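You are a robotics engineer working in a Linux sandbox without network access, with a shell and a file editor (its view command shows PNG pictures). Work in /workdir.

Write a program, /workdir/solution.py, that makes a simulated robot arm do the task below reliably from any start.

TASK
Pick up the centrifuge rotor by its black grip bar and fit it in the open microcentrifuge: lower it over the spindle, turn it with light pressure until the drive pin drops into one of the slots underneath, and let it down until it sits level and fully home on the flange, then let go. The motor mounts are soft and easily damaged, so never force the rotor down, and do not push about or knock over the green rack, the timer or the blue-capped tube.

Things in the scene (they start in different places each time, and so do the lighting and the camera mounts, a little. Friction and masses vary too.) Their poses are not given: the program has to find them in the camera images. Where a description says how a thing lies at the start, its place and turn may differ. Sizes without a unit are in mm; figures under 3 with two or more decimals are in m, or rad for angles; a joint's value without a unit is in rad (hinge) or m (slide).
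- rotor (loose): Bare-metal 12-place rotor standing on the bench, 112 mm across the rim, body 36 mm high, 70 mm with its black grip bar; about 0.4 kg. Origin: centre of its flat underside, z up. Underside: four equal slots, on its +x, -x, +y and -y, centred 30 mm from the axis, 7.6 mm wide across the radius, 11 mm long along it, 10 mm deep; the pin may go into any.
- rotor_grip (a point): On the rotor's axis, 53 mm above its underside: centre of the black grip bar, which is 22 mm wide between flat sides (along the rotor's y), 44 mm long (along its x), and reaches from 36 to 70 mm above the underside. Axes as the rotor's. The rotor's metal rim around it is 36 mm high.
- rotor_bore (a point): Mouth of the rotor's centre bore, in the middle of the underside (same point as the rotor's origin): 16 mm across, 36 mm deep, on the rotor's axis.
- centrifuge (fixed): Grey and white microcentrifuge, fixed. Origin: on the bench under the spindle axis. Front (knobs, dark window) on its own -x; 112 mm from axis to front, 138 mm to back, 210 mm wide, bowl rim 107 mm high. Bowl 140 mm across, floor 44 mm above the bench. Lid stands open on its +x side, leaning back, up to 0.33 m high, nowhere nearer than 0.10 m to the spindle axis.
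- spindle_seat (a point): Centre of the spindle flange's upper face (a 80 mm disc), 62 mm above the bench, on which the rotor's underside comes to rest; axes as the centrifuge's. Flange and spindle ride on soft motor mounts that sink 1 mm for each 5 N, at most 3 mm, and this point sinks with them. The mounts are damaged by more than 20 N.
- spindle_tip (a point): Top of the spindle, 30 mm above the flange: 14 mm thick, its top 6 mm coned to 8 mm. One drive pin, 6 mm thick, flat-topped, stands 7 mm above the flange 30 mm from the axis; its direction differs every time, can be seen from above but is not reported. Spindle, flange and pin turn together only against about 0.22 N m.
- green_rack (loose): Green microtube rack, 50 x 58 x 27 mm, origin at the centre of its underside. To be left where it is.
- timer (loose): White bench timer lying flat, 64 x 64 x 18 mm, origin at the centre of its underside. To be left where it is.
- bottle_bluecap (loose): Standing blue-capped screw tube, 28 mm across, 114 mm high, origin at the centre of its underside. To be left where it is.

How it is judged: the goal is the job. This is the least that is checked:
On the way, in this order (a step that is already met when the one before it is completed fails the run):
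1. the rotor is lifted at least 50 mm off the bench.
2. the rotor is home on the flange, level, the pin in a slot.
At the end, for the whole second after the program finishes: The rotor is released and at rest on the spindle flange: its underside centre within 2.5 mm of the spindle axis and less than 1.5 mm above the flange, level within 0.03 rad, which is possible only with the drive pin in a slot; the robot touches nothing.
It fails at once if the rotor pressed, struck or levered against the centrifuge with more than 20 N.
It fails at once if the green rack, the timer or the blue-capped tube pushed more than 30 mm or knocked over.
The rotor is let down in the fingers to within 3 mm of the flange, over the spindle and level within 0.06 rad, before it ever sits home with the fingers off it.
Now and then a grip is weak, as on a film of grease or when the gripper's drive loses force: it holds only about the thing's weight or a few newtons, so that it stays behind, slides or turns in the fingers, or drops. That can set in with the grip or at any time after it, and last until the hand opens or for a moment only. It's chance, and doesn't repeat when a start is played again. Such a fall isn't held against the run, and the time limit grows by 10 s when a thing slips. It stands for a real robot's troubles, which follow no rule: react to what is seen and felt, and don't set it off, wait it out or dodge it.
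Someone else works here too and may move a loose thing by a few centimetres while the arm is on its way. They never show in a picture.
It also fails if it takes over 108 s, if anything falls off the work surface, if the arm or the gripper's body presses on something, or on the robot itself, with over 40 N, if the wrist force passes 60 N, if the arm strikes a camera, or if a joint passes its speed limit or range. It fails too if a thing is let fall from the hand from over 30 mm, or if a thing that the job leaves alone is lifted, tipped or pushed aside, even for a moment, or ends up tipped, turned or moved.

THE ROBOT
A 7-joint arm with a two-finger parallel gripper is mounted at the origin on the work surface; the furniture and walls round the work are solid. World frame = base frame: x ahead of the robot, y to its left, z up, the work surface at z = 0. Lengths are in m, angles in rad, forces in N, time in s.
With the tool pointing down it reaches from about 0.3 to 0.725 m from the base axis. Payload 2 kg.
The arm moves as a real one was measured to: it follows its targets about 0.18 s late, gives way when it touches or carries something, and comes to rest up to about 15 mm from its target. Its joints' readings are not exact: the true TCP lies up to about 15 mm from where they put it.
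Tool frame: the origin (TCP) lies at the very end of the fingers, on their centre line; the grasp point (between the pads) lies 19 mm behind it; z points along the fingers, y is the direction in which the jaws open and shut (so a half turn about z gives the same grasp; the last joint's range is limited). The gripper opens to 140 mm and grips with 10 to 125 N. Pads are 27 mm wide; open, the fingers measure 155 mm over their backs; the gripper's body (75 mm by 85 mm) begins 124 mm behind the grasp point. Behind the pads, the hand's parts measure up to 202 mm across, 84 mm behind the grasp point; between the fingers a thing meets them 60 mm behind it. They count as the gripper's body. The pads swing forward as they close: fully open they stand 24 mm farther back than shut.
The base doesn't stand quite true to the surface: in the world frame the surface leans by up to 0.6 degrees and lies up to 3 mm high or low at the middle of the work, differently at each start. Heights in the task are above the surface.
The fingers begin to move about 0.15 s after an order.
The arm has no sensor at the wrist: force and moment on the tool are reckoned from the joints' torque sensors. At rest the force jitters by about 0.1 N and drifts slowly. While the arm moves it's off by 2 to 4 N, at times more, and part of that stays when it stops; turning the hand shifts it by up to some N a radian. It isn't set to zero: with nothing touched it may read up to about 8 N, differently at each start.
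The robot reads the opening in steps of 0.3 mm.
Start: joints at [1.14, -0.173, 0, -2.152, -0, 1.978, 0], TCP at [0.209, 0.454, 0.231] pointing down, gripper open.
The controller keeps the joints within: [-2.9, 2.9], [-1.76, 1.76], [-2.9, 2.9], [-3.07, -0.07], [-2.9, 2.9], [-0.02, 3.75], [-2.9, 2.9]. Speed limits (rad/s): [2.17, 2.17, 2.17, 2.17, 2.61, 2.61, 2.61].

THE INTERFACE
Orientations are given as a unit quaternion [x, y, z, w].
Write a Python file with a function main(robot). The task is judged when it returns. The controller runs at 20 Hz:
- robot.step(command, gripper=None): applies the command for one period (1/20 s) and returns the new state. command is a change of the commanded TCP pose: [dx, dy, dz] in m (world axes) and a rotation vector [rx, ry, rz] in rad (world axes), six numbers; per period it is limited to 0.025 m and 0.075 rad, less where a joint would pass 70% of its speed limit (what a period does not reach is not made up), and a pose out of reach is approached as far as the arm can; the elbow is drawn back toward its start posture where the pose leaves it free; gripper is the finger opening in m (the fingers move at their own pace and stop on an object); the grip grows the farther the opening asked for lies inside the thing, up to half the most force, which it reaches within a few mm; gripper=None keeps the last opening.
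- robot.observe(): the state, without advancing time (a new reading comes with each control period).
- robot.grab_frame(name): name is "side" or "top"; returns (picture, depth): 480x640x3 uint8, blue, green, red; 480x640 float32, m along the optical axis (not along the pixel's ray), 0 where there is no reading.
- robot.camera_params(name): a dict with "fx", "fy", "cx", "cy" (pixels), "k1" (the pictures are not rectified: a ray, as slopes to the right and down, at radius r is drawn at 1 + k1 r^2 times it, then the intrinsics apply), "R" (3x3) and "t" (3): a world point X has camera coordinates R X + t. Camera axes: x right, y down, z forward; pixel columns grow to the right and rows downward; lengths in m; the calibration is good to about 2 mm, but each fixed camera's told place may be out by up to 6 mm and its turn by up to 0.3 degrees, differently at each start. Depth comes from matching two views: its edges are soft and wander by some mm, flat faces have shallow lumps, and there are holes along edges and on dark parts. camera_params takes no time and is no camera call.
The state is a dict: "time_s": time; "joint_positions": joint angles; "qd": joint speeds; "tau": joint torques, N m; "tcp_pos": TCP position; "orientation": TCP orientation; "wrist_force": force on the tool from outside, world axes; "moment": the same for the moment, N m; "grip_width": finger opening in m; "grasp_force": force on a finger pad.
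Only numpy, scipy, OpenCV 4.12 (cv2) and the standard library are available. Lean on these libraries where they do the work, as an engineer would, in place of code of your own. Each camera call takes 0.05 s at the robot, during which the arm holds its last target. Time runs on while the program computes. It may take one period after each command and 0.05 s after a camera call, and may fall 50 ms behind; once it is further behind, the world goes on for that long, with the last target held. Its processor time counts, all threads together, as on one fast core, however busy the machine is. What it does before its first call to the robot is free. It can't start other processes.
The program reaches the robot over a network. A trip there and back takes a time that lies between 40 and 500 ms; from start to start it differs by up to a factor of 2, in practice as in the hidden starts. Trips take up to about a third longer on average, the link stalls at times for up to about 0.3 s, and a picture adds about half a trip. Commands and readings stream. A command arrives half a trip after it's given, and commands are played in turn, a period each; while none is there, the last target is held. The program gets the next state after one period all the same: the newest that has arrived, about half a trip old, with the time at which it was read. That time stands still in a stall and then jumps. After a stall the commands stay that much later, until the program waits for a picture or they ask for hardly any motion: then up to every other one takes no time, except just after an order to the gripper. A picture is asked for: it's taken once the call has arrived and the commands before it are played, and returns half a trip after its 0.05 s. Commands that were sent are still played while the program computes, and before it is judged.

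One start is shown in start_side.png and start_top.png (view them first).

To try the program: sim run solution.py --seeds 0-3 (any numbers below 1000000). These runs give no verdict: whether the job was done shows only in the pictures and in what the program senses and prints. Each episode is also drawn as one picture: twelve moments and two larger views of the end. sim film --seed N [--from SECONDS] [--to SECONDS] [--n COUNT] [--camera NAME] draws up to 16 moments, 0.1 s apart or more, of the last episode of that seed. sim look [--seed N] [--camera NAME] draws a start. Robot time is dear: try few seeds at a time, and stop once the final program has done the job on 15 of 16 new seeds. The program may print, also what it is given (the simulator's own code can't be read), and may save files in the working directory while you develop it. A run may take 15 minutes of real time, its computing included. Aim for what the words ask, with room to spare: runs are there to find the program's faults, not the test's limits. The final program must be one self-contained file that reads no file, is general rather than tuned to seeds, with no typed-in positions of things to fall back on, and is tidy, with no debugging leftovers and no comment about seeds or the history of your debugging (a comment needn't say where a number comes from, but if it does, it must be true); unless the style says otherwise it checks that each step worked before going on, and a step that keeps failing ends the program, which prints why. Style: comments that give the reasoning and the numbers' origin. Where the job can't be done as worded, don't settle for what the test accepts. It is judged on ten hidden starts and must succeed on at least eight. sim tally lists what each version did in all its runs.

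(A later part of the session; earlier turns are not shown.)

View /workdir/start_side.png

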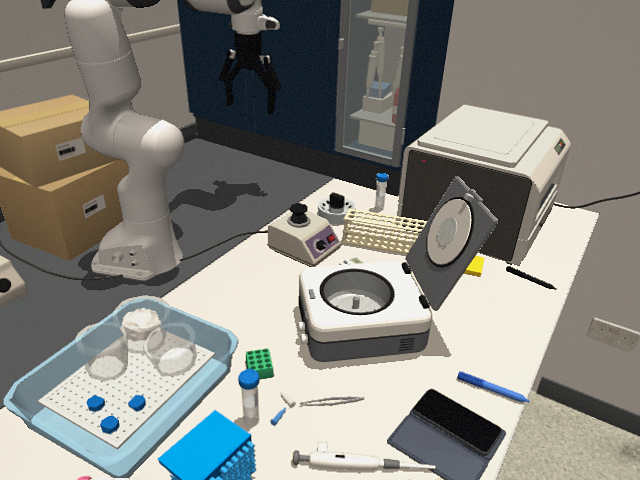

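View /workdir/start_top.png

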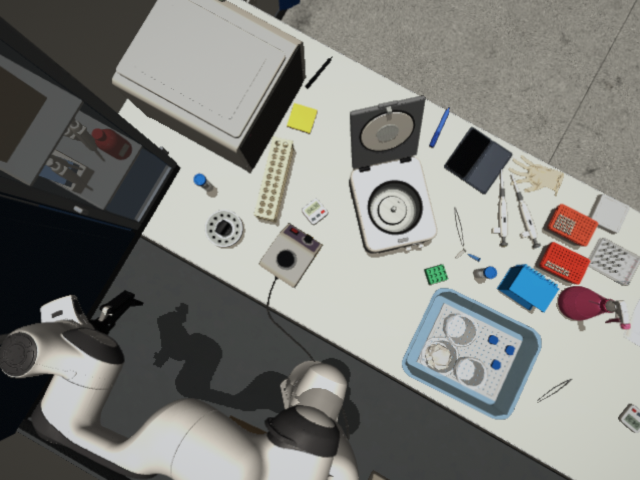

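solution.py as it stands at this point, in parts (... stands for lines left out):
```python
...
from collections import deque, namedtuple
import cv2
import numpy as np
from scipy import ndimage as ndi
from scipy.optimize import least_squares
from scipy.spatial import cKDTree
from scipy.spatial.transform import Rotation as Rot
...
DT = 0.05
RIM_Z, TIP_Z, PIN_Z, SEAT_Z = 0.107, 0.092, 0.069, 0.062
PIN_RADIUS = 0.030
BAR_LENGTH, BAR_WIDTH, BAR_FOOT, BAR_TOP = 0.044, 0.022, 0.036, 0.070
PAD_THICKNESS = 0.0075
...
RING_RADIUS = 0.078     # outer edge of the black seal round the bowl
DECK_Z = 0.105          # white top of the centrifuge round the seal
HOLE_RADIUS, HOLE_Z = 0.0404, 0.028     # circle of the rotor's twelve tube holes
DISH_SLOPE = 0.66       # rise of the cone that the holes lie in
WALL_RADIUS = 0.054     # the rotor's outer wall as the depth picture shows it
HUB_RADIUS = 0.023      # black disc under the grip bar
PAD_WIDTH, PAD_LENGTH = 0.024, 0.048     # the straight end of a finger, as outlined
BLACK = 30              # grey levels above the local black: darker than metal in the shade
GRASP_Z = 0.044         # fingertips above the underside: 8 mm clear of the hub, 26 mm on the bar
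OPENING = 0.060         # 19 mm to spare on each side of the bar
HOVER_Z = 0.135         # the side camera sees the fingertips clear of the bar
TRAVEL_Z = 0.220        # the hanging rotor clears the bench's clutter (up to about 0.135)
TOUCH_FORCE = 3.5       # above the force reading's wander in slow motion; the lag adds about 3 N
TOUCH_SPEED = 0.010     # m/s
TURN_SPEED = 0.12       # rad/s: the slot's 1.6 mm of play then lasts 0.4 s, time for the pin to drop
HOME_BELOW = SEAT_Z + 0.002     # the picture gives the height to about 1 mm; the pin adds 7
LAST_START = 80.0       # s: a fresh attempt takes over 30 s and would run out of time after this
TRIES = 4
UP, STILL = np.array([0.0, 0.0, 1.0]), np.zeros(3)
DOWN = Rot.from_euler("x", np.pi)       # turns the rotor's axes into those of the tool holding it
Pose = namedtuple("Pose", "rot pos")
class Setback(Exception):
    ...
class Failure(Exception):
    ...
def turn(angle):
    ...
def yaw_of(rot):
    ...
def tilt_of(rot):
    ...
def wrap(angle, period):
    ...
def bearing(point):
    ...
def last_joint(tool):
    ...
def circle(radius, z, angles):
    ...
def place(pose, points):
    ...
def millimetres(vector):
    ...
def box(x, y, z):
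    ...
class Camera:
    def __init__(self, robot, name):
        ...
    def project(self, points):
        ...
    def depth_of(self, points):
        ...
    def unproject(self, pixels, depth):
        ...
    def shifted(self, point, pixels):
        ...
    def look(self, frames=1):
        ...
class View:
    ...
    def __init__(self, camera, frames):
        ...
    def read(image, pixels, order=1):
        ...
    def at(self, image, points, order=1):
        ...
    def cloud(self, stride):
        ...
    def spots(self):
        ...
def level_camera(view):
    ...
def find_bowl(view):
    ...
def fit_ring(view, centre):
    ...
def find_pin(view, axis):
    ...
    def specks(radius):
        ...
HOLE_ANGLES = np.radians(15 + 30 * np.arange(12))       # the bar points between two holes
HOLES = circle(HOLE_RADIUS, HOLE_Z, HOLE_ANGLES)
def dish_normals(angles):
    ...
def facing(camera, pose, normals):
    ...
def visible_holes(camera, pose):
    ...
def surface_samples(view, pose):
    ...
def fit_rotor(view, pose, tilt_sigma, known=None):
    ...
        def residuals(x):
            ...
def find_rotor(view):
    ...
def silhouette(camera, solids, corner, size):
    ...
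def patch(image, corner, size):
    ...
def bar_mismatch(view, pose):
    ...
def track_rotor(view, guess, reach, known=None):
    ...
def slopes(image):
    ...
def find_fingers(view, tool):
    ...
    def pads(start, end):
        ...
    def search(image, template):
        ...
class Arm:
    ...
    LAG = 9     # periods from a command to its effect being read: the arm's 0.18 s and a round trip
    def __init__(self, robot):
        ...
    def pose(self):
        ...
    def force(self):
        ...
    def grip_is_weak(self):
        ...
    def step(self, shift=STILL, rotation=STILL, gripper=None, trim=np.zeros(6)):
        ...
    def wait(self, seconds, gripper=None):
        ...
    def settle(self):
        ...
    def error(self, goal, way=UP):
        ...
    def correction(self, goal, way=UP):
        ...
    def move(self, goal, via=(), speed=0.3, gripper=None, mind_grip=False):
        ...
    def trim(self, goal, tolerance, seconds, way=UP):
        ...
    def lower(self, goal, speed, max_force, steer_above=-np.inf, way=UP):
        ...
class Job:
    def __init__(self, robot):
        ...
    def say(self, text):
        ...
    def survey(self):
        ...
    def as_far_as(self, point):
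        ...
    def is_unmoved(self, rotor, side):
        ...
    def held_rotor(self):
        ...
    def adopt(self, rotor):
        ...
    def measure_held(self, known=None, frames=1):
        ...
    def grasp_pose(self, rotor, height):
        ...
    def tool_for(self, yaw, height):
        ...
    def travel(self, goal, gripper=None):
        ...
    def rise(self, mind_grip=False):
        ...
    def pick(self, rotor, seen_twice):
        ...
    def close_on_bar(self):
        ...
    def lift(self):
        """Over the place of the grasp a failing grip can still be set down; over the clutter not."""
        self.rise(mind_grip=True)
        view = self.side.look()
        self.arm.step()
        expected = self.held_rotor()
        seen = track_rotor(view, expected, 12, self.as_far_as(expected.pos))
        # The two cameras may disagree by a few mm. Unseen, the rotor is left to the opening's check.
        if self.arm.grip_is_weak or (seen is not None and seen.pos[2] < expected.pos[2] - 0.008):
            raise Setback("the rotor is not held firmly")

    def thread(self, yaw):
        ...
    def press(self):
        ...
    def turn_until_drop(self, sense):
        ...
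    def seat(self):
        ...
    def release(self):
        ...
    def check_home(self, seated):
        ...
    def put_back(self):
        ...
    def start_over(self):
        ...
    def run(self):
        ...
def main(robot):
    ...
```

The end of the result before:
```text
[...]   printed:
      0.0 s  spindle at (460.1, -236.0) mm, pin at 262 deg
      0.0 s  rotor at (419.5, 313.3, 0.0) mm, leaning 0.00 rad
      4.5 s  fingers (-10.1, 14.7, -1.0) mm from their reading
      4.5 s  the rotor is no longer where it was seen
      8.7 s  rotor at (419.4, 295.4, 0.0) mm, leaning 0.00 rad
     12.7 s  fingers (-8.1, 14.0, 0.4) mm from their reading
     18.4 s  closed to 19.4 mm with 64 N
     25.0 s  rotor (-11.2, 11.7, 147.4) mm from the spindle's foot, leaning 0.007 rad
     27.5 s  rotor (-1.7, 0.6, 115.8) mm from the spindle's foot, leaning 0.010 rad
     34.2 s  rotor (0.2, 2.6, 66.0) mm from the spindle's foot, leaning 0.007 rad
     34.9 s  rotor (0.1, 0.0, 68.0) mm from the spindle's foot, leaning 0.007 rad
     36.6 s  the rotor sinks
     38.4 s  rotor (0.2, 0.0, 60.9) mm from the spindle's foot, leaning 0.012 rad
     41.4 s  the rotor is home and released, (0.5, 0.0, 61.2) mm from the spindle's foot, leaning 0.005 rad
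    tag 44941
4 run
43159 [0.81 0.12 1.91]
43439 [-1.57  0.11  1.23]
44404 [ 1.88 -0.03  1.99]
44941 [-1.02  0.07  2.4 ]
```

```bash
cd /workdir; sed -i 's/expected.pos\[2\] - 0.008/expected.pos[2] - 0.006/' solution.py; cat solution.py | sed -n 1,420p; awk 'length>105{print FILENAME": "FNR}' solution.py
```

```bash
cd /workdir; sed -n '420,$p' solution.py
```

```text
"""Fit a centrifuge rotor on its spindle.

The arm's readings and the cameras' places are each off by more than the 4 mm that the spindle's
cone forgives, so every approach is measured relative to its goal in one picture: the fingers
against the rotor, then the held rotor against the bowl. The last 30 mm are done by feel, and the
side camera tells where each touch has left the rotor.

Positions of things are in the bench frame (z = 0 on the bench); lengths in m, angles in rad.
"""
from collections import deque, namedtuple

import cv2
import numpy as np
from scipy import ndimage as ndi
from scipy.optimize import least_squares
from scipy.spatial import cKDTree
from scipy.spatial.transform import Rotation as Rot

cv2.setNumThreads(1)

# From the task's description.
DT = 0.05
RIM_Z, TIP_Z, PIN_Z, SEAT_Z = 0.107, 0.092, 0.069, 0.062
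PIN_RADIUS = 0.030
BAR_LENGTH, BAR_WIDTH, BAR_FOOT, BAR_TOP = 0.044, 0.022, 0.036, 0.070
PAD_THICKNESS = 0.0075

# Measured in the cameras' pictures.
RING_RADIUS = 0.078     # outer edge of the black seal round the bowl
DECK_Z = 0.105          # white top of the centrifuge round the seal
HOLE_RADIUS, HOLE_Z = 0.0404, 0.028     # circle of the rotor's twelve tube holes
DISH_SLOPE = 0.66       # rise of the cone that the holes lie in
WALL_RADIUS = 0.054     # the rotor's outer wall as the depth picture shows it
HUB_RADIUS = 0.023      # black disc under the grip bar
PAD_WIDTH, PAD_LENGTH = 0.024, 0.048     # the straight end of a finger, as outlined
BLACK = 30              # grey levels above the local black: darker than metal in the shade

GRASP_Z = 0.044         # fingertips above the underside: 8 mm clear of the hub, 26 mm on the bar
OPENING = 0.060         # 19 mm to spare on each side of the bar
HOVER_Z = 0.135         # the side camera sees the fingertips clear of the bar
TRAVEL_Z = 0.220        # the hanging rotor clears the bench's clutter (up to about 0.135)
TOUCH_FORCE = 3.5       # above the force reading's wander in slow motion; the lag adds about 3 N
TOUCH_SPEED = 0.010     # m/s
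TURN_SPEED = 0.12       # rad/s: the slot's 1.6 mm of play then lasts 0.4 s, time for the pin to drop
HOME_BELOW = SEAT_Z + 0.002     # the picture gives the height to about 1 mm; the pin adds 7
LAST_START = 80.0       # s: a fresh attempt takes over 30 s and would run out of time after this
TRIES = 4

UP, STILL = np.array([0.0, 0.0, 1.0]), np.zeros(3)
DOWN = Rot.from_euler("x", np.pi)       # turns the rotor's axes into those of the tool holding it
Pose = namedtuple("Pose", "rot pos")


class Setback(Exception):
    """A step did not work; the job can be taken up again from a fresh look."""


class Failure(Exception):
    """The job cannot be finished."""


def turn(angle):
    return Rot.from_rotvec(angle * UP)


def yaw_of(rot):
    return bearing(rot.apply([1.0, 0.0, 0.0]))


def tilt_of(rot):
    return np.arccos(np.clip(rot.apply(UP)[2], -1, 1))


def wrap(angle, period):
    return (angle + period / 2) % period - period / 2


def bearing(point):
    return np.arctan2(point[1], point[0])


def last_joint(tool):
    """About the angle of the arm's last joint with the tool pointing down in this pose."""
    return wrap(bearing(tool.pos) - yaw_of(tool.rot), 2 * np.pi)


def circle(radius, z, angles):
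    return np.stack(np.broadcast_arrays(radius * np.cos(angles), radius * np.sin(angles), z), -1)


def place(pose, points):
    return pose.rot.apply(points) + pose.pos


def millimetres(vector):
    return "(" + ", ".join(f"{1000 * v:.1f}" for v in vector) + ") mm"


def box(x, y, z):
    return np.stack(np.meshgrid(x, y, z), -1).reshape(-1, 3)


# ---------------------------------------------------------------- cameras

class Camera:
    def __init__(self, robot, name):
        p = robot.camera_params(name)
        self.robot, self.name, self.k1 = robot, name, p["k1"]
        self.focal, self.centre = np.array([p["fx"], p["fy"]]), np.array([p["cx"], p["cy"]])
        self.R = np.array(p["R"], float)
        self.pos = -self.R.T @ np.array(p["t"], float)

    def project(self, points):
        c = (points - self.pos) @ self.R.T
        x = c[..., :2] / c[..., 2:]
        return x * (1 + self.k1 * (x * x).sum(-1, keepdims=True)) * self.focal + self.centre

    def depth_of(self, points):
        return (points - self.pos) @ self.R[2]

    def unproject(self, pixels, depth):
        x = drawn = (pixels - self.centre) / self.focal
        for _ in range(2):
            x = drawn / (1 + self.k1 * (x * x).sum(-1, keepdims=True))
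        rays = np.concatenate([x, np.ones_like(x[..., :1])], -1) @ self.R
        return self.pos + rays * np.asarray(depth)[..., None]

    def shifted(self, point, pixels):
        """The point moved by so many pixels across the picture, at the same depth."""
        return self.unproject(self.project(point) + pixels, self.depth_of(point))

    def look(self, frames=1):
        return View(self, [self.robot.grab_frame(self.name) for _ in range(frames)])


class View:
    """One or more frames of a still scene, averaged. Depth is NaN where there is no reading."""

    def __init__(self, camera, frames):
        self.camera = camera
        colour = sum(f[0].astype(np.float32) for f in frames) / len(frames)
        self.grey = cv2.cvtColor(colour, cv2.COLOR_BGR2GRAY)
        self.value = np.maximum(np.maximum(colour[..., 0], colour[..., 1]), colour[..., 2])
        count = sum((f[1] > 0).astype(np.float32) for f in frames)
        self.depth = sum(f[1] for f in frames) / np.where(count > 0, count, np.nan)
        # Glare can lift black to a dark grey, so brightness is counted from the darkest thing nearby.
        black = cv2.erode(cv2.blur(self.grey, (5, 5)), np.ones((71, 71), np.uint8))
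        self.light = np.maximum(self.grey - cv2.blur(np.minimum(black, 80), (21, 21)), 0)
        # A closing wipes out dark spots up to 7 px wide. Darkness relative to it is the same in
        # sun and in shade.
        disc = cv2.getStructuringElement(cv2.MORPH_ELLIPSE, (7, 7))
        self.ground = cv2.morphologyEx(self.light, cv2.MORPH_CLOSE, disc)
        self.spottiness = 1 - (self.light + 20) / (self.ground + 20)

    @staticmethod
    def read(image, pixels, order=1):
        return ndi.map_coordinates(image, [pixels[..., 1], pixels[..., 0]], order=order,
                                   mode="nearest")

    def at(self, image, points, order=1):
        return self.read(image, self.camera.project(points), order)

    def cloud(self, stride):
        v, u = np.mgrid[:self.depth.shape[0]:stride, :self.depth.shape[1]:stride]
        points = self.camera.unproject(np.dstack([u, v]), self.depth[v, u])
        seen = np.isfinite(points[..., 2])
        return points[seen], self.grey[v, u][seen]

    def spots(self):
        """Pixel centres of the small dark spots that may be tube holes."""
        mask = self.spottiness > 0.4
        count, labels, stats, _ = cv2.connectedComponentsWithStats(mask.astype(np.uint8),
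                                                                   connectivity=4)
        v, u = np.nonzero(mask)
        weight = self.spottiness[v, u] - 0.3
        total, su, sv = (np.bincount(labels[v, u], w, count) for w in (weight, weight * u, weight * v))
        area = stats[:, cv2.CC_STAT_AREA]
        keep = (area >= 2) & (area <= 30)
        return np.c_[su[keep], sv[keep]] / total[keep, None]


def level_camera(view):
    """Move the camera's told pose so that the white bench it sees is the plane z = 0."""
    points, grey = view.cloud(4)
    reach = np.hypot(points[:, 0], points[:, 1])
    near = (np.abs(points[:, 2]) < 0.025) & (reach < 0.85) & (points[:, 0] > 0.15)
    points = points[near & (grey > 0.7 * np.percentile(grey[near], 90))]
    middle = np.median(points, axis=0)
    terms = np.c_[points[:, :2] - middle[:2], np.ones(len(points))]
    plane = np.array([0, 0, middle[2]])
    for band in (0.012, 0.008, 0.006, 0.006, 0.006):
        on = np.abs(terms @ plane - points[:, 2]) < band
        plane = np.linalg.lstsq(terms[on], points[on, 2], rcond=None)[0]
    fix = Rot.align_vectors(UP, [-plane[0], -plane[1], 1])[0]
    camera = view.camera
    camera.pos = fix.apply(camera.pos - [*middle[:2], plane[2]]) + [*middle[:2], 0]
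    camera.R = camera.R @ fix.as_matrix().T


# ---------------------------------------------------------------- the centrifuge

def find_bowl(view):
    """Rough centre of the bowl's rim: a pit with deck all round it."""
    points, _ = view.cloud(1)
    cell, span = 0.005, [[0.0, 0.9], [-0.8, 0.8]]
    bins = [round((b - a) / cell) for a, b in span]
    r = np.hypot(*np.mgrid[-20:21, -20:21]) * cell
    score = 1.0
    for low, high, zone in ((0.097, 0.113, (r > 0.078) & (r < 0.098)), (0.035, 0.075, r < 0.06)):
        level = points[(points[:, 2] > low) & (points[:, 2] < high)]
        filled = np.histogram2d(level[:, 0], level[:, 1], bins, span)[0] > 0
        score = score * cv2.filter2D(filled.astype(np.float32), -1, zone / zone.sum())
    if score.max() < 0.35:
        raise Failure("the centrifuge's open bowl is not in the top picture")
    i, j = np.unravel_index(score.argmax(), score.shape)
    return np.array([span[0][0] + (i + 0.5) * cell, span[1][0] + (j + 0.5) * cell, RIM_Z])


def fit_ring(view, centre):
    """Refine the rim's centre on the edge between the black seal and the white deck."""
    spokes = circle(1.0, 0.0, np.linspace(0, 2 * np.pi, 120, endpoint=False))
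    for reach in (0.022, 0.010, 0.006):
        radii = RING_RADIUS + np.arange(-reach, reach, 0.00025)
        profile = view.at(view.grey, centre + spokes[:, None] * radii[:, None])
        rise = ndi.gaussian_filter1d(profile, 5, axis=1, order=1, mode="nearest")
        edge = (centre + spokes * radii[rise.argmax(1), None])[:, :2]
        fit = least_squares(lambda c: np.linalg.norm(edge - c[:2], axis=1) - c[2],
                            [*centre[:2], RING_RADIUS], loss="cauchy", f_scale=0.001)
        centre = np.array([*fit.x[:2], RIM_Z])
    if np.median(np.abs(fit.fun)) > 0.0015 or abs(fit.x[2] - RING_RADIUS) > 0.003:
        raise Failure(f"the bowl's seal is not clear in the {view.camera.name} picture")
    return centre


def find_pin(view, axis):
    """Direction of the drive pin, a dark speck on its circle."""
    angles = np.radians(np.arange(360.0))

    def specks(radius):
        track = axis + circle(radius + np.array([[-0.0015], [0.0], [0.0015]]), (SEAT_Z + PIN_Z) / 2, angles)
        return ndi.gaussian_filter1d(view.at(view.spottiness, track).mean(0), 3, mode="wrap")

    # The spindle's shadow may reach the circle too, but unlike the pin it also shows further in.
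    return angles[(specks(PIN_RADIUS) - specks(PIN_RADIUS - 0.009)).argmax()]


# ---------------------------------------------------------------- the rotor

HOLE_ANGLES = np.radians(15 + 30 * np.arange(12))       # the bar points between two holes
HOLES = circle(HOLE_RADIUS, HOLE_Z, HOLE_ANGLES)


def dish_normals(angles):
    return circle(-DISH_SLOPE, 1.0, angles) / np.hypot(DISH_SLOPE, 1)


def facing(camera, pose, normals):
    sight = camera.pos - pose.pos
    return pose.rot.apply(normals) @ sight / np.linalg.norm(sight)


def visible_holes(camera, pose):
    return HOLES[facing(camera, pose, dish_normals(HOLE_ANGLES)) > 0.2]


def surface_samples(view, pose):
    """Points of the dish and the wall, in the rotor's frame, with the depths read there."""
    angles = np.radians(np.arange(0, 360, 7.5))
    dish = angles[facing(view.camera, pose, dish_normals(angles)) > 0.45]
    wall = angles[facing(view.camera, pose, circle(1.0, 0.0, angles)) > 0.55]
    rings = [circle(HOLE_RADIUS + d, HOLE_Z + DISH_SLOPE * d, dish) for d in (-0.005, 0.0, 0.004)]
    if pose.pos[2] > RIM_Z:     # lower down the bowl or the clutter may hide the wall
        rings += [circle(WALL_RADIUS, z, wall) for z in (0.012, 0.016, 0.020, 0.024)]
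    points = np.vstack(rings)
    placed = place(pose, points)
    depth = view.at(view.depth, placed, 0)
    error = depth - view.camera.depth_of(placed)
    # Whatever is black or much nearer is the hand or the bowl, in front of the rotor.
    keep = (np.abs(error) < 0.035) & (view.at(view.ground, placed) > BLACK)
    if keep.any():
        keep &= np.abs(error - np.median(error[keep])) < 0.009
    return points[keep], depth[keep]


def fit_rotor(view, pose, tilt_sigma, known=None):
    """Refine a pose that is right to a pixel on the tube holes and on the depth picture.

    known = (direction, value) pins the position along one direction, as a touch does.
    Returns the pose and the number of holes that agree with it.
    """
    camera, spots, prior = view.camera, view.spots(), pose.rot
    tree = cKDTree(spots)
    for gate in (1.8, 1.2, 0.9):
        holes = visible_holes(camera, pose)
        gap, nearest = tree.query(camera.project(place(pose, holes)))
        holes, seen = holes[gap < gate], spots[nearest[gap < gate]]
        if len(holes) < 3:
            break
        surface, depth = surface_samples(view, pose)

        def residuals(x):
            trial = Pose(Rot.from_rotvec(x[3:]) * prior, x[:3])
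            # Spot centres are good to 0.25 px. The depth's 1.5 mm lumps are as wide as the rotor,
            # so all its samples together count as one reading.
            return np.concatenate([
                (camera.project(place(trial, holes)) - seen).ravel() / 0.25,
                (camera.depth_of(place(trial, surface)) - depth) / (0.0015 * len(depth) ** 0.5 + 1e-9),
                (x[:3] - pose.pos) / 0.02,
                x[3:] / [tilt_sigma, tilt_sigma, 0.05],
                [(x[:3] @ known[0] - known[1]) / 0.0002] if known else []])

        start = np.r_[pose.pos, (pose.rot * prior.inv()).as_rotvec()]
        x = least_squares(residuals, start, loss="soft_l1", x_scale=[1, 1, 1, 25, 25, 25],
                          ftol=1e-4, max_nfev=25).x
        pose = Pose(Rot.from_rotvec(x[3:]) * prior, x[:3])
    return pose, len(holes)


def find_rotor(view):
    """Search the whole top picture for the rotor, however it leans. None if it is not there."""
    camera, spots = view.camera, view.spots()
    depth = cv2.medianBlur(np.nan_to_num(view.depth).astype(np.float32), 5)     # bridges gaps
    points = camera.unproject(spots, view.read(depth, spots, 0))
    keep = (points[:, 2] > 0.005) & (points[:, 2] < 0.2)
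    spots, points = spots[keep], points[keep]
    # Two opposite holes with the black bar between them and a third a quarter turn on fix all
    # twelve in the picture.
    apart = np.linalg.norm(points[:, None] - points, axis=2)
    square = np.abs(apart - HOLE_RADIUS * np.sqrt(2)) < 0.007
    a, b = np.nonzero(np.triu(np.abs(apart - 2 * HOLE_RADIUS) < 0.007))
    black = view.read(view.ground, (spots[a] + spots[b]) / 2) < 1.5 * BLACK
    a, b = a[black], b[black]
    pair, c = np.nonzero(square[a] & square[b])
    if not len(c):
        return None
    middle = (spots[a[pair]] + spots[b[pair]]) / 2
    axes = np.stack([spots[a[pair]] - middle, spots[c] - middle], 1)
    steps = circle(1.0, 0.0, np.radians(30 * np.arange(12)))[:, :2]
    gap, nearest = cKDTree(spots).query(middle[:, None] + steps @ axes)
    best = np.exp(-(gap / 0.8) ** 2).sum(1).argmax()
    hit = gap[best] < 1.0
    if hit.sum() < 7:
        return None
    model = HOLES if np.linalg.det(axes[best]) < 0 else HOLES[::-1]     # rows run downward
    model, seen = model[hit], points[nearest[best][hit]]
    rot = Rot.align_vectors(seen - seen.mean(0), model - model.mean(0))[0]
    pose = Pose(rot, seen.mean(0) - rot.apply(model.mean(0)))
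    # Depth gives lean and height only roughly. A rotor that may be flat on the bench is so.
    if tilt_of(rot) < 0.12 and abs(pose.pos[2]) < 0.006:
        ray = place(pose, HOLE_Z * UP) - camera.pos
        centre = camera.pos + ray * (HOLE_Z - camera.pos[2]) / ray[2]
        pose, holes = fit_rotor(view, Pose(turn(yaw_of(rot)), centre - HOLE_Z * UP), 0.003, (UP, 0.0))
    else:
        pose, holes = fit_rotor(view, pose, 0.05)
    if holes < 7:
        return None
    options = [Pose(pose.rot * turn(k * np.pi / 6), pose.pos) for k in range(6)]
    return min(options, key=lambda option: bar_mismatch(view, option))


def silhouette(camera, solids, corner, size):
    """Coverage, 0 to 1, of a square patch of the picture by convex solids."""
    fine = 4
    image = np.zeros((size * fine, size * fine), np.uint8)
    for solid in solids:
        outline = (camera.project(solid) - corner + 0.5) * fine - 0.5
        cv2.fillConvexPoly(image, cv2.convexHull(np.round(outline).astype(np.int32)), 255)
    return cv2.resize(image, (size, size), interpolation=cv2.INTER_AREA).astype(np.float32) / 255


def patch(image, corner, size):
    return cv2.getRectSubPix(image, (size, size), tuple(float(c) for c in corner + (size - 1) / 2))


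def bar_mismatch(view, pose):
    """How badly the bar of a rotor in this pose fits the picture's black outline and heights."""
    x, y = np.array([-0.5, 0.5]) * BAR_LENGTH, np.array([-0.5, 0.5]) * BAR_WIDTH
    bar = np.vstack([box(x, y, [BAR_FOOT, BAR_TOP - 0.006]), box(x, y / 2, [BAR_TOP])])
    hub = circle(HUB_RADIUS, BAR_FOOT, np.radians(np.arange(0, 360, 15)))
    size = 33
    corner = np.round(view.camera.project(place(pose, BAR_FOOT * UP))) - size // 2
    shape = silhouette(view.camera, [place(pose, bar), place(pose, hub)], corner, size)
    grey = patch(view.grey, corner, size)
    black, metal = np.median(grey[shape > 0.9]), np.median(grey[shape < 0.1])
    dark = np.clip((0.8 * metal - grey) / max(0.8 * metal - black - 15, 1), 0, 1)
    ridge = place(pose, box(np.linspace(-0.018, 0.018, 13), [-0.004, 0, 0.004], [BAR_TOP]))
    short = np.nan_to_num(view.at(view.depth, ridge, 0) - view.camera.depth_of(ridge))
    # A millimetre by which the ridge falls short counts as much as two wrong pixels.
    return np.abs(shape - dark).sum() + 2000 * np.clip(short, 0, 0.03).mean()


def track_rotor(view, guess, reach, known=None):
    """Find the rotor within so many pixels of a guess; it may have swung about the jaws' axis."""
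    camera, spots = view.camera, view.spots()
    tree, best = cKDTree(spots), (0.0, guess)
    for swing in np.arange(-4, 5) * 0.08:
        rot = guess.rot * Rot.from_euler("y", swing)
        pose = Pose(rot, place(guess, HOLE_Z * UP) - rot.apply(HOLE_Z * UP))
        pixels = camera.project(place(pose, visible_holes(camera, pose)))
        shifts = (spots[:, None] - pixels).reshape(-1, 2)
        shifts = shifts[np.linalg.norm(shifts, axis=1) < reach]
        if not len(shifts):
            continue
        gap = tree.query(pixels + shifts[:, None])[0]
        hub = camera.project(place(pose, circle(0.015, BAR_FOOT, HOLE_ANGLES)))
        black = (view.read(view.light, hub + shifts[:, None]) < 1.5 * BLACK).mean(1)
        score = np.exp(-(gap / 1.2) ** 2).sum(1) * black - 3 * abs(swing)
        if score.max() > best[0]:
            centre = camera.shifted(place(pose, HOLE_Z * UP), shifts[score.argmax()])
            best = score.max(), Pose(rot, centre - rot.apply(HOLE_Z * UP))
    pose, holes = fit_rotor(view, best[1], 0.025, known)
    return pose if holes >= 4 else None


def slopes(image):
    return np.dstack([cv2.Sobel(image, cv2.CV_32F, *d, scale=1 / 8) for d in ((1, 0), (0, 1))])


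def find_fingers(view, tool):
    """Where the shut fingers' tips are, less where the arm says they are. None if not seen."""
solution.py: 240
solution.py: 429
solution.py: 488
```

```text
    """Where the shut fingers' tips are, less where the arm says they are. None if not seen."""
    camera = view.camera
    # The outline in the picture ends 4.5 mm short of where the tips touch, as measured against
    # the top of the bar.
    tip = -0.0045
    size, reach = 61, 12        # 12 px are 35 mm, more than the arm's and the camera's errors
    corner = np.round(camera.project(place(tool, -0.025 * UP))) - size // 2

    def pads(start, end):
        solid = box([-PAD_WIDTH / 2, PAD_WIDTH / 2], [-PAD_THICKNESS, PAD_THICKNESS], tip + np.array([start, end]))
        return silhouette(camera, [place(tool, solid)], corner, size)

    def search(image, template):
        return cv2.matchTemplate(patch(image, corner - reach, size + 2 * reach), template, cv2.TM_CCORR)

    # The pads are only a little darker than the furniture behind them, so a faint edge counts
    # almost as much as a strong one.
    inside, beyond = pads(0, -PAD_LENGTH), pads(0.010, 0.022)
    outline = -slopes(pads(0, -0.2)) * cv2.dilate(inside, np.ones((5, 5)))[..., None]
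    edges = slopes(view.value)
    edges /= np.linalg.norm(edges, axis=2, keepdims=True) + 2
    score = sum(search(edges[..., k].copy(), outline[..., k].copy()) for k in (0, 1))
    score /= np.linalg.norm(outline, axis=2).sum()
    # Depth rules out false edges: nothing far shows inside the pads, nothing near beyond their tips.
    limit = camera.depth_of(tool.pos) + 0.04
    score -= 0.5 * search(np.float32(view.depth > limit), inside / inside.sum())
    score -= 0.7 * search(np.float32(view.depth < limit), beyond / beyond.sum())
    score = cv2.resize(score, None, fx=5, fy=5, interpolation=cv2.INTER_CUBIC)
    _, peak, _, where = cv2.minMaxLoc(score)
    if peak < 0.25:
        return None
    offset = camera.shifted(tool.pos, (np.array(where) - 2) / 5 - reach) - tool.pos
    # The depth along the pad's back gives the distance from the camera. Soft edges only ever add
    # to it, so the lower quartile is taken.
    sight = (tool.pos - camera.pos) / np.linalg.norm(tool.pos - camera.pos)
    back = -np.sign(tool.rot.inv().apply(sight)[1]) * PAD_THICKNESS
    line = place(tool, box([-0.004, 0, 0.004], [back], tip - np.linspace(0.012, 0.055, 14))) + offset
    error = view.at(view.depth, line, 0) - camera.depth_of(line)
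    error = error[np.abs(error) < 0.04]
    if len(error) < 6:
        return None
    offset += sight * np.percentile(error, 25)
    return offset if np.linalg.norm(offset) < 0.035 else None


# ---------------------------------------------------------------- the arm

class Arm:
    """Smooth moves, and feedback against the joints' friction, which leaves the arm some mm off."""

    LAG = 9     # periods from a command to its effect being read: the arm's 0.18 s and a round trip

    def __init__(self, robot):
        self.robot, self.state = robot, robot.observe()
        self.holding = False
        self.recent = deque([self.state], 4)
        self.trims = deque([np.zeros(6)], self.LAG)

    @property
    def pose(self):
        return Pose(Rot.from_quat(self.state["orientation"]), np.array(self.state["tcp_pos"]))

    @property
    def force(self):
        return np.median([state["wrist_force"] for state in self.recent], axis=0)

    @property
    def grip_is_weak(self):
        return max(state["grasp_force"] for state in self.recent) < 50      # a sound grip reads 63 to 65 N

    def step(self, shift=STILL, rotation=STILL, gripper=None, trim=np.zeros(6)):
        self.trims.append(trim)
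        self.state = self.robot.step(np.r_[shift, rotation] + trim, gripper)
        self.recent.append(self.state)
        if self.holding and self.state["grip_width"] < BAR_WIDTH - 0.006:
            self.holding = False
            raise Setback("the rotor slipped out of the fingers")

    def wait(self, seconds, gripper=None):
        for _ in range(round(seconds / DT)):
            self.step(gripper=gripper)

    def settle(self):
        """Wait until the tool is slower than 4 mm/s. A stalled link only looks like standing still."""
        self.wait(0.3)
        for _ in range(25):
            old, new = self.recent[0], self.state
            elapsed = new["time_s"] - old["time_s"]
            if elapsed > 0.1 and np.linalg.norm(new["tcp_pos"] - old["tcp_pos"]) < 0.004 * elapsed:
                break
            self.step()

    def error(self, goal, way=UP):
        """What is left to the goal across the way of approach, and in orientation."""
        now = self.pose
        rest = goal.pos - now.pos
        return np.r_[rest - way * (rest @ way), (goal.rot * now.rot.inv()).as_rotvec()]

    def correction(self, goal, way=UP):
        """Integral feedback that leaves out what was already sent but has not shown yet."""
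        return np.clip(0.25 * (self.error(goal, way) - np.sum(self.trims, axis=0)), -0.002, 0.002)

    def move(self, goal, via=(), speed=0.3, gripper=None, mind_grip=False):
        """Follow straight lines with rounded corners, starting at rest."""
        start, free = self.pose, self.force
        corners = np.array([start.pos, *via, goal.pos])
        along = np.r_[0, np.cumsum(np.linalg.norm(np.diff(corners, axis=0), axis=1) + 1e-9)]
        # Turn the way that keeps the last joint in its range, which need not be the short way.
        spin = bearing(goal.pos) - bearing(start.pos) - last_joint(goal) + last_joint(start)
        lean = (start.rot.inv() * turn(-spin) * goal.rot).as_rotvec()
        # 1.1 rad/s keeps the last joint under the speed at which commands are cut short.
        periods = int(max(along[-1] / speed, abs(spin) / 1.1, np.linalg.norm(lean) / 0.4) / DT) + 1
        share = np.linspace(0, 1, periods + 1)
        path = [np.interp(share * along[-1], along, c) for c in corners.T]
        ramp = np.hanning(min(periods, 14) + 4)[1:-1]
        *shifts, progress = (np.convolve(np.diff(c), ramp / ramp.sum()) for c in (*path, share))
        done = np.r_[0, np.cumsum(progress)][:, None]
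        rots = turn(done * spin) * start.rot * Rot.from_rotvec(done * lean)
        for shift, rotation in zip(np.transpose(shifts), (rots[1:] * rots[:-1].inv()).as_rotvec()):
            if mind_grip and self.grip_is_weak:
                raise Setback("the grip went weak")
            # Motion and the rotor's weight change the reading by up to about 10 N.
            if np.linalg.norm(self.force - free) > 16:
                raise Setback("the arm ran into something")
            self.step(shift, rotation, gripper)
        self.settle()

    def trim(self, goal, tolerance, seconds, way=UP):
        for _ in range(round(seconds / DT)):
            error = self.error(goal, way)
            if np.linalg.norm(error[:3]) < tolerance and np.linalg.norm(error[3:]) < 0.02:
                break
            self.step(trim=self.correction(goal, way))

    def lower(self, goal, speed, max_force, steer_above=-np.inf, way=UP):
        """Go down to the goal, steering for it while above a height. True if a touch stops it."""
        start, sent = self.pose.pos @ way, 0.0
        in_flight = speed * self.LAG * DT
        while True:
            height = self.pose.pos @ way
            # Friction and a light touch hold the arm back by less than 19 mm. At its stiffness of
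            # 1.1 N/mm that also bounds a touch which the force reading has missed.
            if self.force[2] > max_force or sent - (start - height) > 0.019 + in_flight:
                return True
            if height - 0.8 * in_flight < goal.pos @ way:
                return False
            self.step(-speed * DT * way, trim=self.correction(goal, way) * (height > steer_above))
            sent += speed * DT


# ---------------------------------------------------------------- the job

class Job:
    def __init__(self, robot):
        self.top, self.side = Camera(robot, "top"), Camera(robot, "side")
        self.arm = Arm(robot)
        self.lookout = self.arm.pose.pos    # here the arm hides nothing on the bench
        self.axis = self.pin = None         # the spindle's foot on the bench, the pin's direction
        self.hand_error = np.zeros(3)       # true fingertips less their reading
        self.picked_at = None               # the tool's pose at the last grasp
        self.in_hand = None                 # the rotor's pose in the frame of the tool as read
        self.hanging = None                 # the vertical force reading with the rotor held free

    def say(self, text):
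        print(f"{self.arm.state['time_s']:5.1f} s  {text}")

    # ---- seeing

    def survey(self):
        """Find the spindle and the pin, and make both cameras agree on the bench and the bowl."""
        top, side = self.top.look(2), self.side.look(2)
        level_camera(top)
        level_camera(side)
        rim = fit_ring(top, find_bowl(top))
        self.side.pos += rim - fit_ring(side, rim)
        self.axis = rim * [1, 1, 0]
        self.pin = find_pin(top, self.axis)
        self.say(f"spindle at {millimetres(self.axis[:2])}, pin at {np.degrees(self.pin):.0f} deg")
        return top

    def as_far_as(self, point):
        """Pins what the side camera judges worst, the distance, to that of a known point."""
        sight = (point - self.side.pos) * [1, 1, 0]
        sight /= np.linalg.norm(sight)
        return sight, sight @ point

    def is_unmoved(self, rotor, side):
        """The wrist hides much of the rotor from above, so either camera's word will do."""
        pixels = self.top.project(place(rotor, HOLES))
        if (cKDTree(self.top.look().spots()).query(pixels)[0] < 0.6).sum() >= 3:
            return True
        seen = track_rotor(side, rotor, 3)
        return seen is not None and np.linalg.norm(seen.pos - rotor.pos) < 0.008

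    def held_rotor(self):
        tool = self.arm.pose
        return Pose(tool.rot * self.in_hand.rot, place(tool, self.in_hand.pos))

    def adopt(self, rotor):
        tool = self.arm.pose
        self.in_hand = Pose(tool.rot.inv() * rotor.rot, tool.rot.inv().apply(rotor.pos - tool.pos))

    def measure_held(self, known=None, frames=1):
        """See where the held rotor is. This takes in the arm's errors and any slip in the fingers."""
        for _ in range(2):
            view = self.side.look(frames)
            self.arm.step()
            rotor = track_rotor(view, self.held_rotor(), 24, known)     # 24 px are about 55 mm
            if rotor is not None:
                self.adopt(rotor)
                self.say(f"rotor {millimetres(rotor.pos - self.axis)} from the spindle's foot, "
                         f"leaning {tilt_of(rotor.rot):.3f} rad")
                return rotor
        raise Setback("the side camera does not show the rotor in the fingers")

    # ---- getting about

    def grasp_pose(self, rotor, height):
        """The tool on the rotor's axis, as the arm should read it."""
        # Of the two half turns take the one that keeps the last joint within -0.6 to 2.54 rad:
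        # the wrist's nose then points at the open bench, away from the furniture on the left.
        flip = np.pi * np.round((last_joint(rotor) - 0.97) / np.pi)
        return Pose(rotor.rot * turn(flip) * DOWN, place(rotor, height * UP) - self.hand_error)

    def tool_for(self, yaw, height):
        """The tool's pose that puts the held rotor level on the spindle's axis."""
        rot = turn(yaw) * self.in_hand.rot.inv()
        return Pose(rot, self.axis + height * UP - rot.apply(self.in_hand.pos))

    def travel(self, goal, gripper=None):
        """Cross the bench at travel height and come down on the goal from above."""
        ends, via = np.array([bearing(self.arm.pose.pos), bearing(goal.pos)]), []
        if np.ptp(ends) > 0.5 and ends.min() < 0.3:
            # Bend the way toward the base: that keeps off the lid and the things at the back.
            via.append(circle(min(0.46, np.linalg.norm(self.axis) - 0.08), TRAVEL_Z, ends.mean()))
        if goal.pos[2] < TRAVEL_Z:
            via.append(np.r_[goal.pos[:2], TRAVEL_Z])
        self.arm.move(goal, via, gripper=gripper)

    def rise(self, mind_grip=False):
        """Back out along the fingers, then go straight up to travel height."""
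        tool = self.arm.pose
        if tool.pos[2] < TRAVEL_Z - 0.015:
            back = place(tool, -0.03 * UP)
            goal = Pose(tool.rot, np.r_[back[:2], max(back[2], TRAVEL_Z)])
            self.arm.move(goal, [back], speed=0.15, mind_grip=mind_grip)

    # ---- the steps

    def pick(self, rotor, seen_twice):
        arm, way = self.arm, rotor.rot.apply(UP)
        # Shut and with their broad backs to the side camera, the fingers show best.
        hover = self.grasp_pose(rotor, HOVER_Z).pos
        self.travel(Pose(turn(bearing(hover - self.side.pos) - np.pi / 2) * DOWN, hover), gripper=0.0)
        side = self.side.look(3)
        arm.step()
        error = find_fingers(side, arm.pose)
        if error is None:
            raise Setback("the side camera does not show the fingers")
        self.hand_error = error
        self.say(f"fingers {millimetres(error)} from their reading")
        if not (seen_twice or self.is_unmoved(rotor, side)):
            raise Setback("the rotor is no longer where it was seen")

        above = self.grasp_pose(rotor, BAR_TOP + 0.015)
        arm.move(above, speed=0.08, gripper=OPENING)
        arm.trim(above, 0.004, 1.5, way)
        if arm.lower(self.grasp_pose(rotor, GRASP_Z), 0.025, arm.force[2] + 2 * TOUCH_FORCE, way=way):
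            raise Setback("the fingers met something on the way down")
        arm.settle()
        self.close_on_bar()
        self.picked_at = arm.pose
        self.adopt(Pose(arm.pose.rot * DOWN.inv(), rotor.pos))

    def close_on_bar(self):
        arm = self.arm
        for _ in range(TRIES):
            arm.wait(1.1, gripper=0.0)
            width, force = arm.state["grip_width"], arm.state["grasp_force"]
            self.say(f"closed to {width * 1000:.1f} mm with {force:.0f} N")
            if not BAR_WIDTH - 0.005 < width < BAR_WIDTH + 0.003:       # the pads give by 3 mm
                raise Setback("the fingers are not on the bar's flat sides")
            if not arm.grip_is_weak:
                arm.holding = True
                return
            arm.wait(0.7, gripper=OPENING)
        raise Failure("the grip stays too weak to lift the rotor")

    def lift(self):
        """Over the place of the grasp a failing grip can still be set down; over the clutter not."""
        self.rise(mind_grip=True)
        view = self.side.look()
        self.arm.step()
        expected = self.held_rotor()
        seen = track_rotor(view, expected, 12, self.as_far_as(expected.pos))
        # The two cameras may disagree by a few mm. Unseen, the rotor is left to the opening's check.
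        if self.arm.grip_is_weak or (seen is not None and seen.pos[2] < expected.pos[2] - 0.006):
            raise Setback("the rotor is not held firmly")

    def thread(self, yaw):
        """Lower the rotor over the spindle until it rests on the pin or the flange."""
        arm = self.arm
        self.measure_held()
        # Coming from above leaves the joints' friction as it will be in the descent.
        arm.move(self.tool_for(yaw, RIM_Z + 0.008), speed=0.05)
        self.measure_held(frames=2)
        for _ in range(TRIES):
            arm.trim(self.tool_for(yaw, RIM_Z), 0.0015, 2.0)
            self.hanging = arm.force[2]
            # Once the tip is in the bore it guides the rotor, and steering would only fight it.
            arm.lower(self.tool_for(yaw, SEAT_Z - 0.006), TOUCH_SPEED, self.hanging + TOUCH_FORCE,
                      steer_above=self.tool_for(yaw, TIP_Z).pos[2])
            arm.settle()
            height = self.measure_held().pos[2]
            if height < (PIN_Z + TIP_Z) / 2:
                return
            self.say("the bore missed the spindle")
            if height < TIP_Z + 0.005 and arm.force[2] > self.hanging + TOUCH_FORCE / 2:
                # Resting on the tip gives the height, and with it the picture gives the rest.
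                self.measure_held((UP, TIP_Z - 0.002))
            arm.move(Pose(arm.pose.rot, arm.pose.pos + 0.025 * UP), speed=0.05)
        raise Failure("the rotor's bore does not find the spindle")

    def press(self):
        """Let the rotor down until it bears lightly."""
        arm = self.arm
        floor = Pose(arm.pose.rot, arm.pose.pos - 0.015 * UP)
        arm.lower(floor, TOUCH_SPEED, self.hanging + TOUCH_FORCE + 0.5, steer_above=np.inf)
        arm.settle()

    def turn_until_drop(self, sense):
        """Turn a good quarter turn at most, until the hand sinks. Returns the way it turned."""
        arm, sweep = self.arm, np.pi / 2 + 0.2
        if abs(last_joint(arm.pose) - sense * sweep) > 2.7:
            sense = -sense
        # The hand also creeps down a little as it turns, so only the last second counts.
        heights = deque([arm.pose.pos[2]], round(1 / DT))
        for _ in range(round(sweep / TURN_SPEED / DT)):
            arm.step(rotation=sense * TURN_SPEED * DT * UP)
            heights.append(arm.pose.pos[2])
            if heights[0] - heights[-1] > 0.0012:
                self.say("the rotor sinks")
                break
        arm.settle()
        return sense

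    def seat(self):
        sense = -1
        for _ in range(TRIES + 1):
            self.press()
            height = self.measure_held(self.as_far_as(self.axis)).pos[2]
            if height < HOME_BELOW:
                return
            if height < PIN_Z + 0.004:      # any higher and it is not down on the pin yet
                sense = self.turn_until_drop(sense)
        raise Failure("the pin does not drop into a slot")

    def release(self):
        arm = self.arm
        arm.holding = False
        # Take up the arm's spring first, or the fingers would plunge as they open.
        for _ in range(6):
            arm.step(0.001 * UP)
        arm.wait(0.8, gripper=OPENING - 0.01)
        if arm.state["grip_width"] < BAR_WIDTH + 0.01:
            arm.wait(0.8)
        self.rise()

    def check_home(self, seated):
        """A free rotor on the pin would stand at least 3 mm high and lean by about 0.1 rad."""
        rotor = track_rotor(self.side.look(2), seated, 8, self.as_far_as(self.axis))
        if rotor is None or rotor.pos[2] > HOME_BELOW or tilt_of(rotor.rot) > 0.07:
            raise Setback("the released rotor is not seen home")
        self.say(f"the rotor is home and released, {millimetres(rotor.pos - self.axis)} from the "
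                 f"spindle's foot, leaning {tilt_of(rotor.rot):.3f} rad")

    # ---- after a setback

    def put_back(self):
        """Set the rotor down where it was picked up."""
        arm, spot = self.arm, self.picked_at
        if np.linalg.norm((arm.pose.pos - spot.pos)[:2]) > 0.03:
            self.rise()
            self.travel(Pose(spot.rot, np.r_[spot.pos[:2], TRAVEL_Z]))
        # The rotor may hang up to 26 mm lower in the fingers by now, so the last part is slow.
        free = arm.force[2]
        if not arm.lower(Pose(spot.rot, spot.pos + 0.03 * UP), 0.06, free + 2 * TOUCH_FORCE):
            arm.lower(Pose(spot.rot, spot.pos - 0.01 * UP), 0.015, free + TOUCH_FORCE)
        arm.settle()
        self.release()

    def start_over(self):
        """Get the hand empty and out of the top camera's way, and look again."""
        arm = self.arm
        try:
            arm.settle()
            if arm.holding:
                self.put_back()
        except Setback as reason:
            if arm.holding:
                raise
            self.say(reason)
            arm.settle()
        if 0.005 < arm.state["grip_width"] < OPENING - 0.015:     # still shut on something
            arm.wait(0.7, gripper=OPENING)
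        self.rise()
        joint = np.clip(bearing(self.lookout) - yaw_of(arm.pose.rot), 0.0, 2.0)
        self.travel(Pose(turn(bearing(self.lookout) - joint) * DOWN, self.lookout))
        return self.top.look(2)

    def run(self):
        view, before = self.survey(), None
        for _ in range(TRIES + 1):
            rotor = find_rotor(view)
            if rotor is None or tilt_of(rotor.rot) > 0.7:
                raise Failure("the top picture shows no rotor with its bar up")
            self.say(f"rotor at {millimetres(rotor.pos)}, leaning {tilt_of(rotor.rot):.2f} rad")
            seen_twice = before is not None and np.linalg.norm(rotor.pos - before.pos) < 0.002
            before = rotor
            try:
                self.pick(rotor, seen_twice)
                self.lift()
                # The pin's direction is seen to about 0.07 rad. Land clear of the slot on a known
                # side, so that a short clockwise turn finds it.
                yaw = wrap(self.pin + 0.2, np.pi / 2)
                self.travel(self.tool_for(yaw, RIM_Z + 0.035))
                self.thread(yaw)
                self.seat()
                seated = self.held_rotor()
                self.release()
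                self.check_home(seated)
                return
            except Setback as reason:
                self.say(reason)
                view = self.start_over()
                if self.arm.state["time_s"] > LAST_START:
                    raise Failure("no time is left for another attempt")
        raise Failure("too many setbacks")


def main(robot):
    try:
        Job(robot).run()
    except (Failure, Setback) as reason:
        print("stopped:", reason)
```

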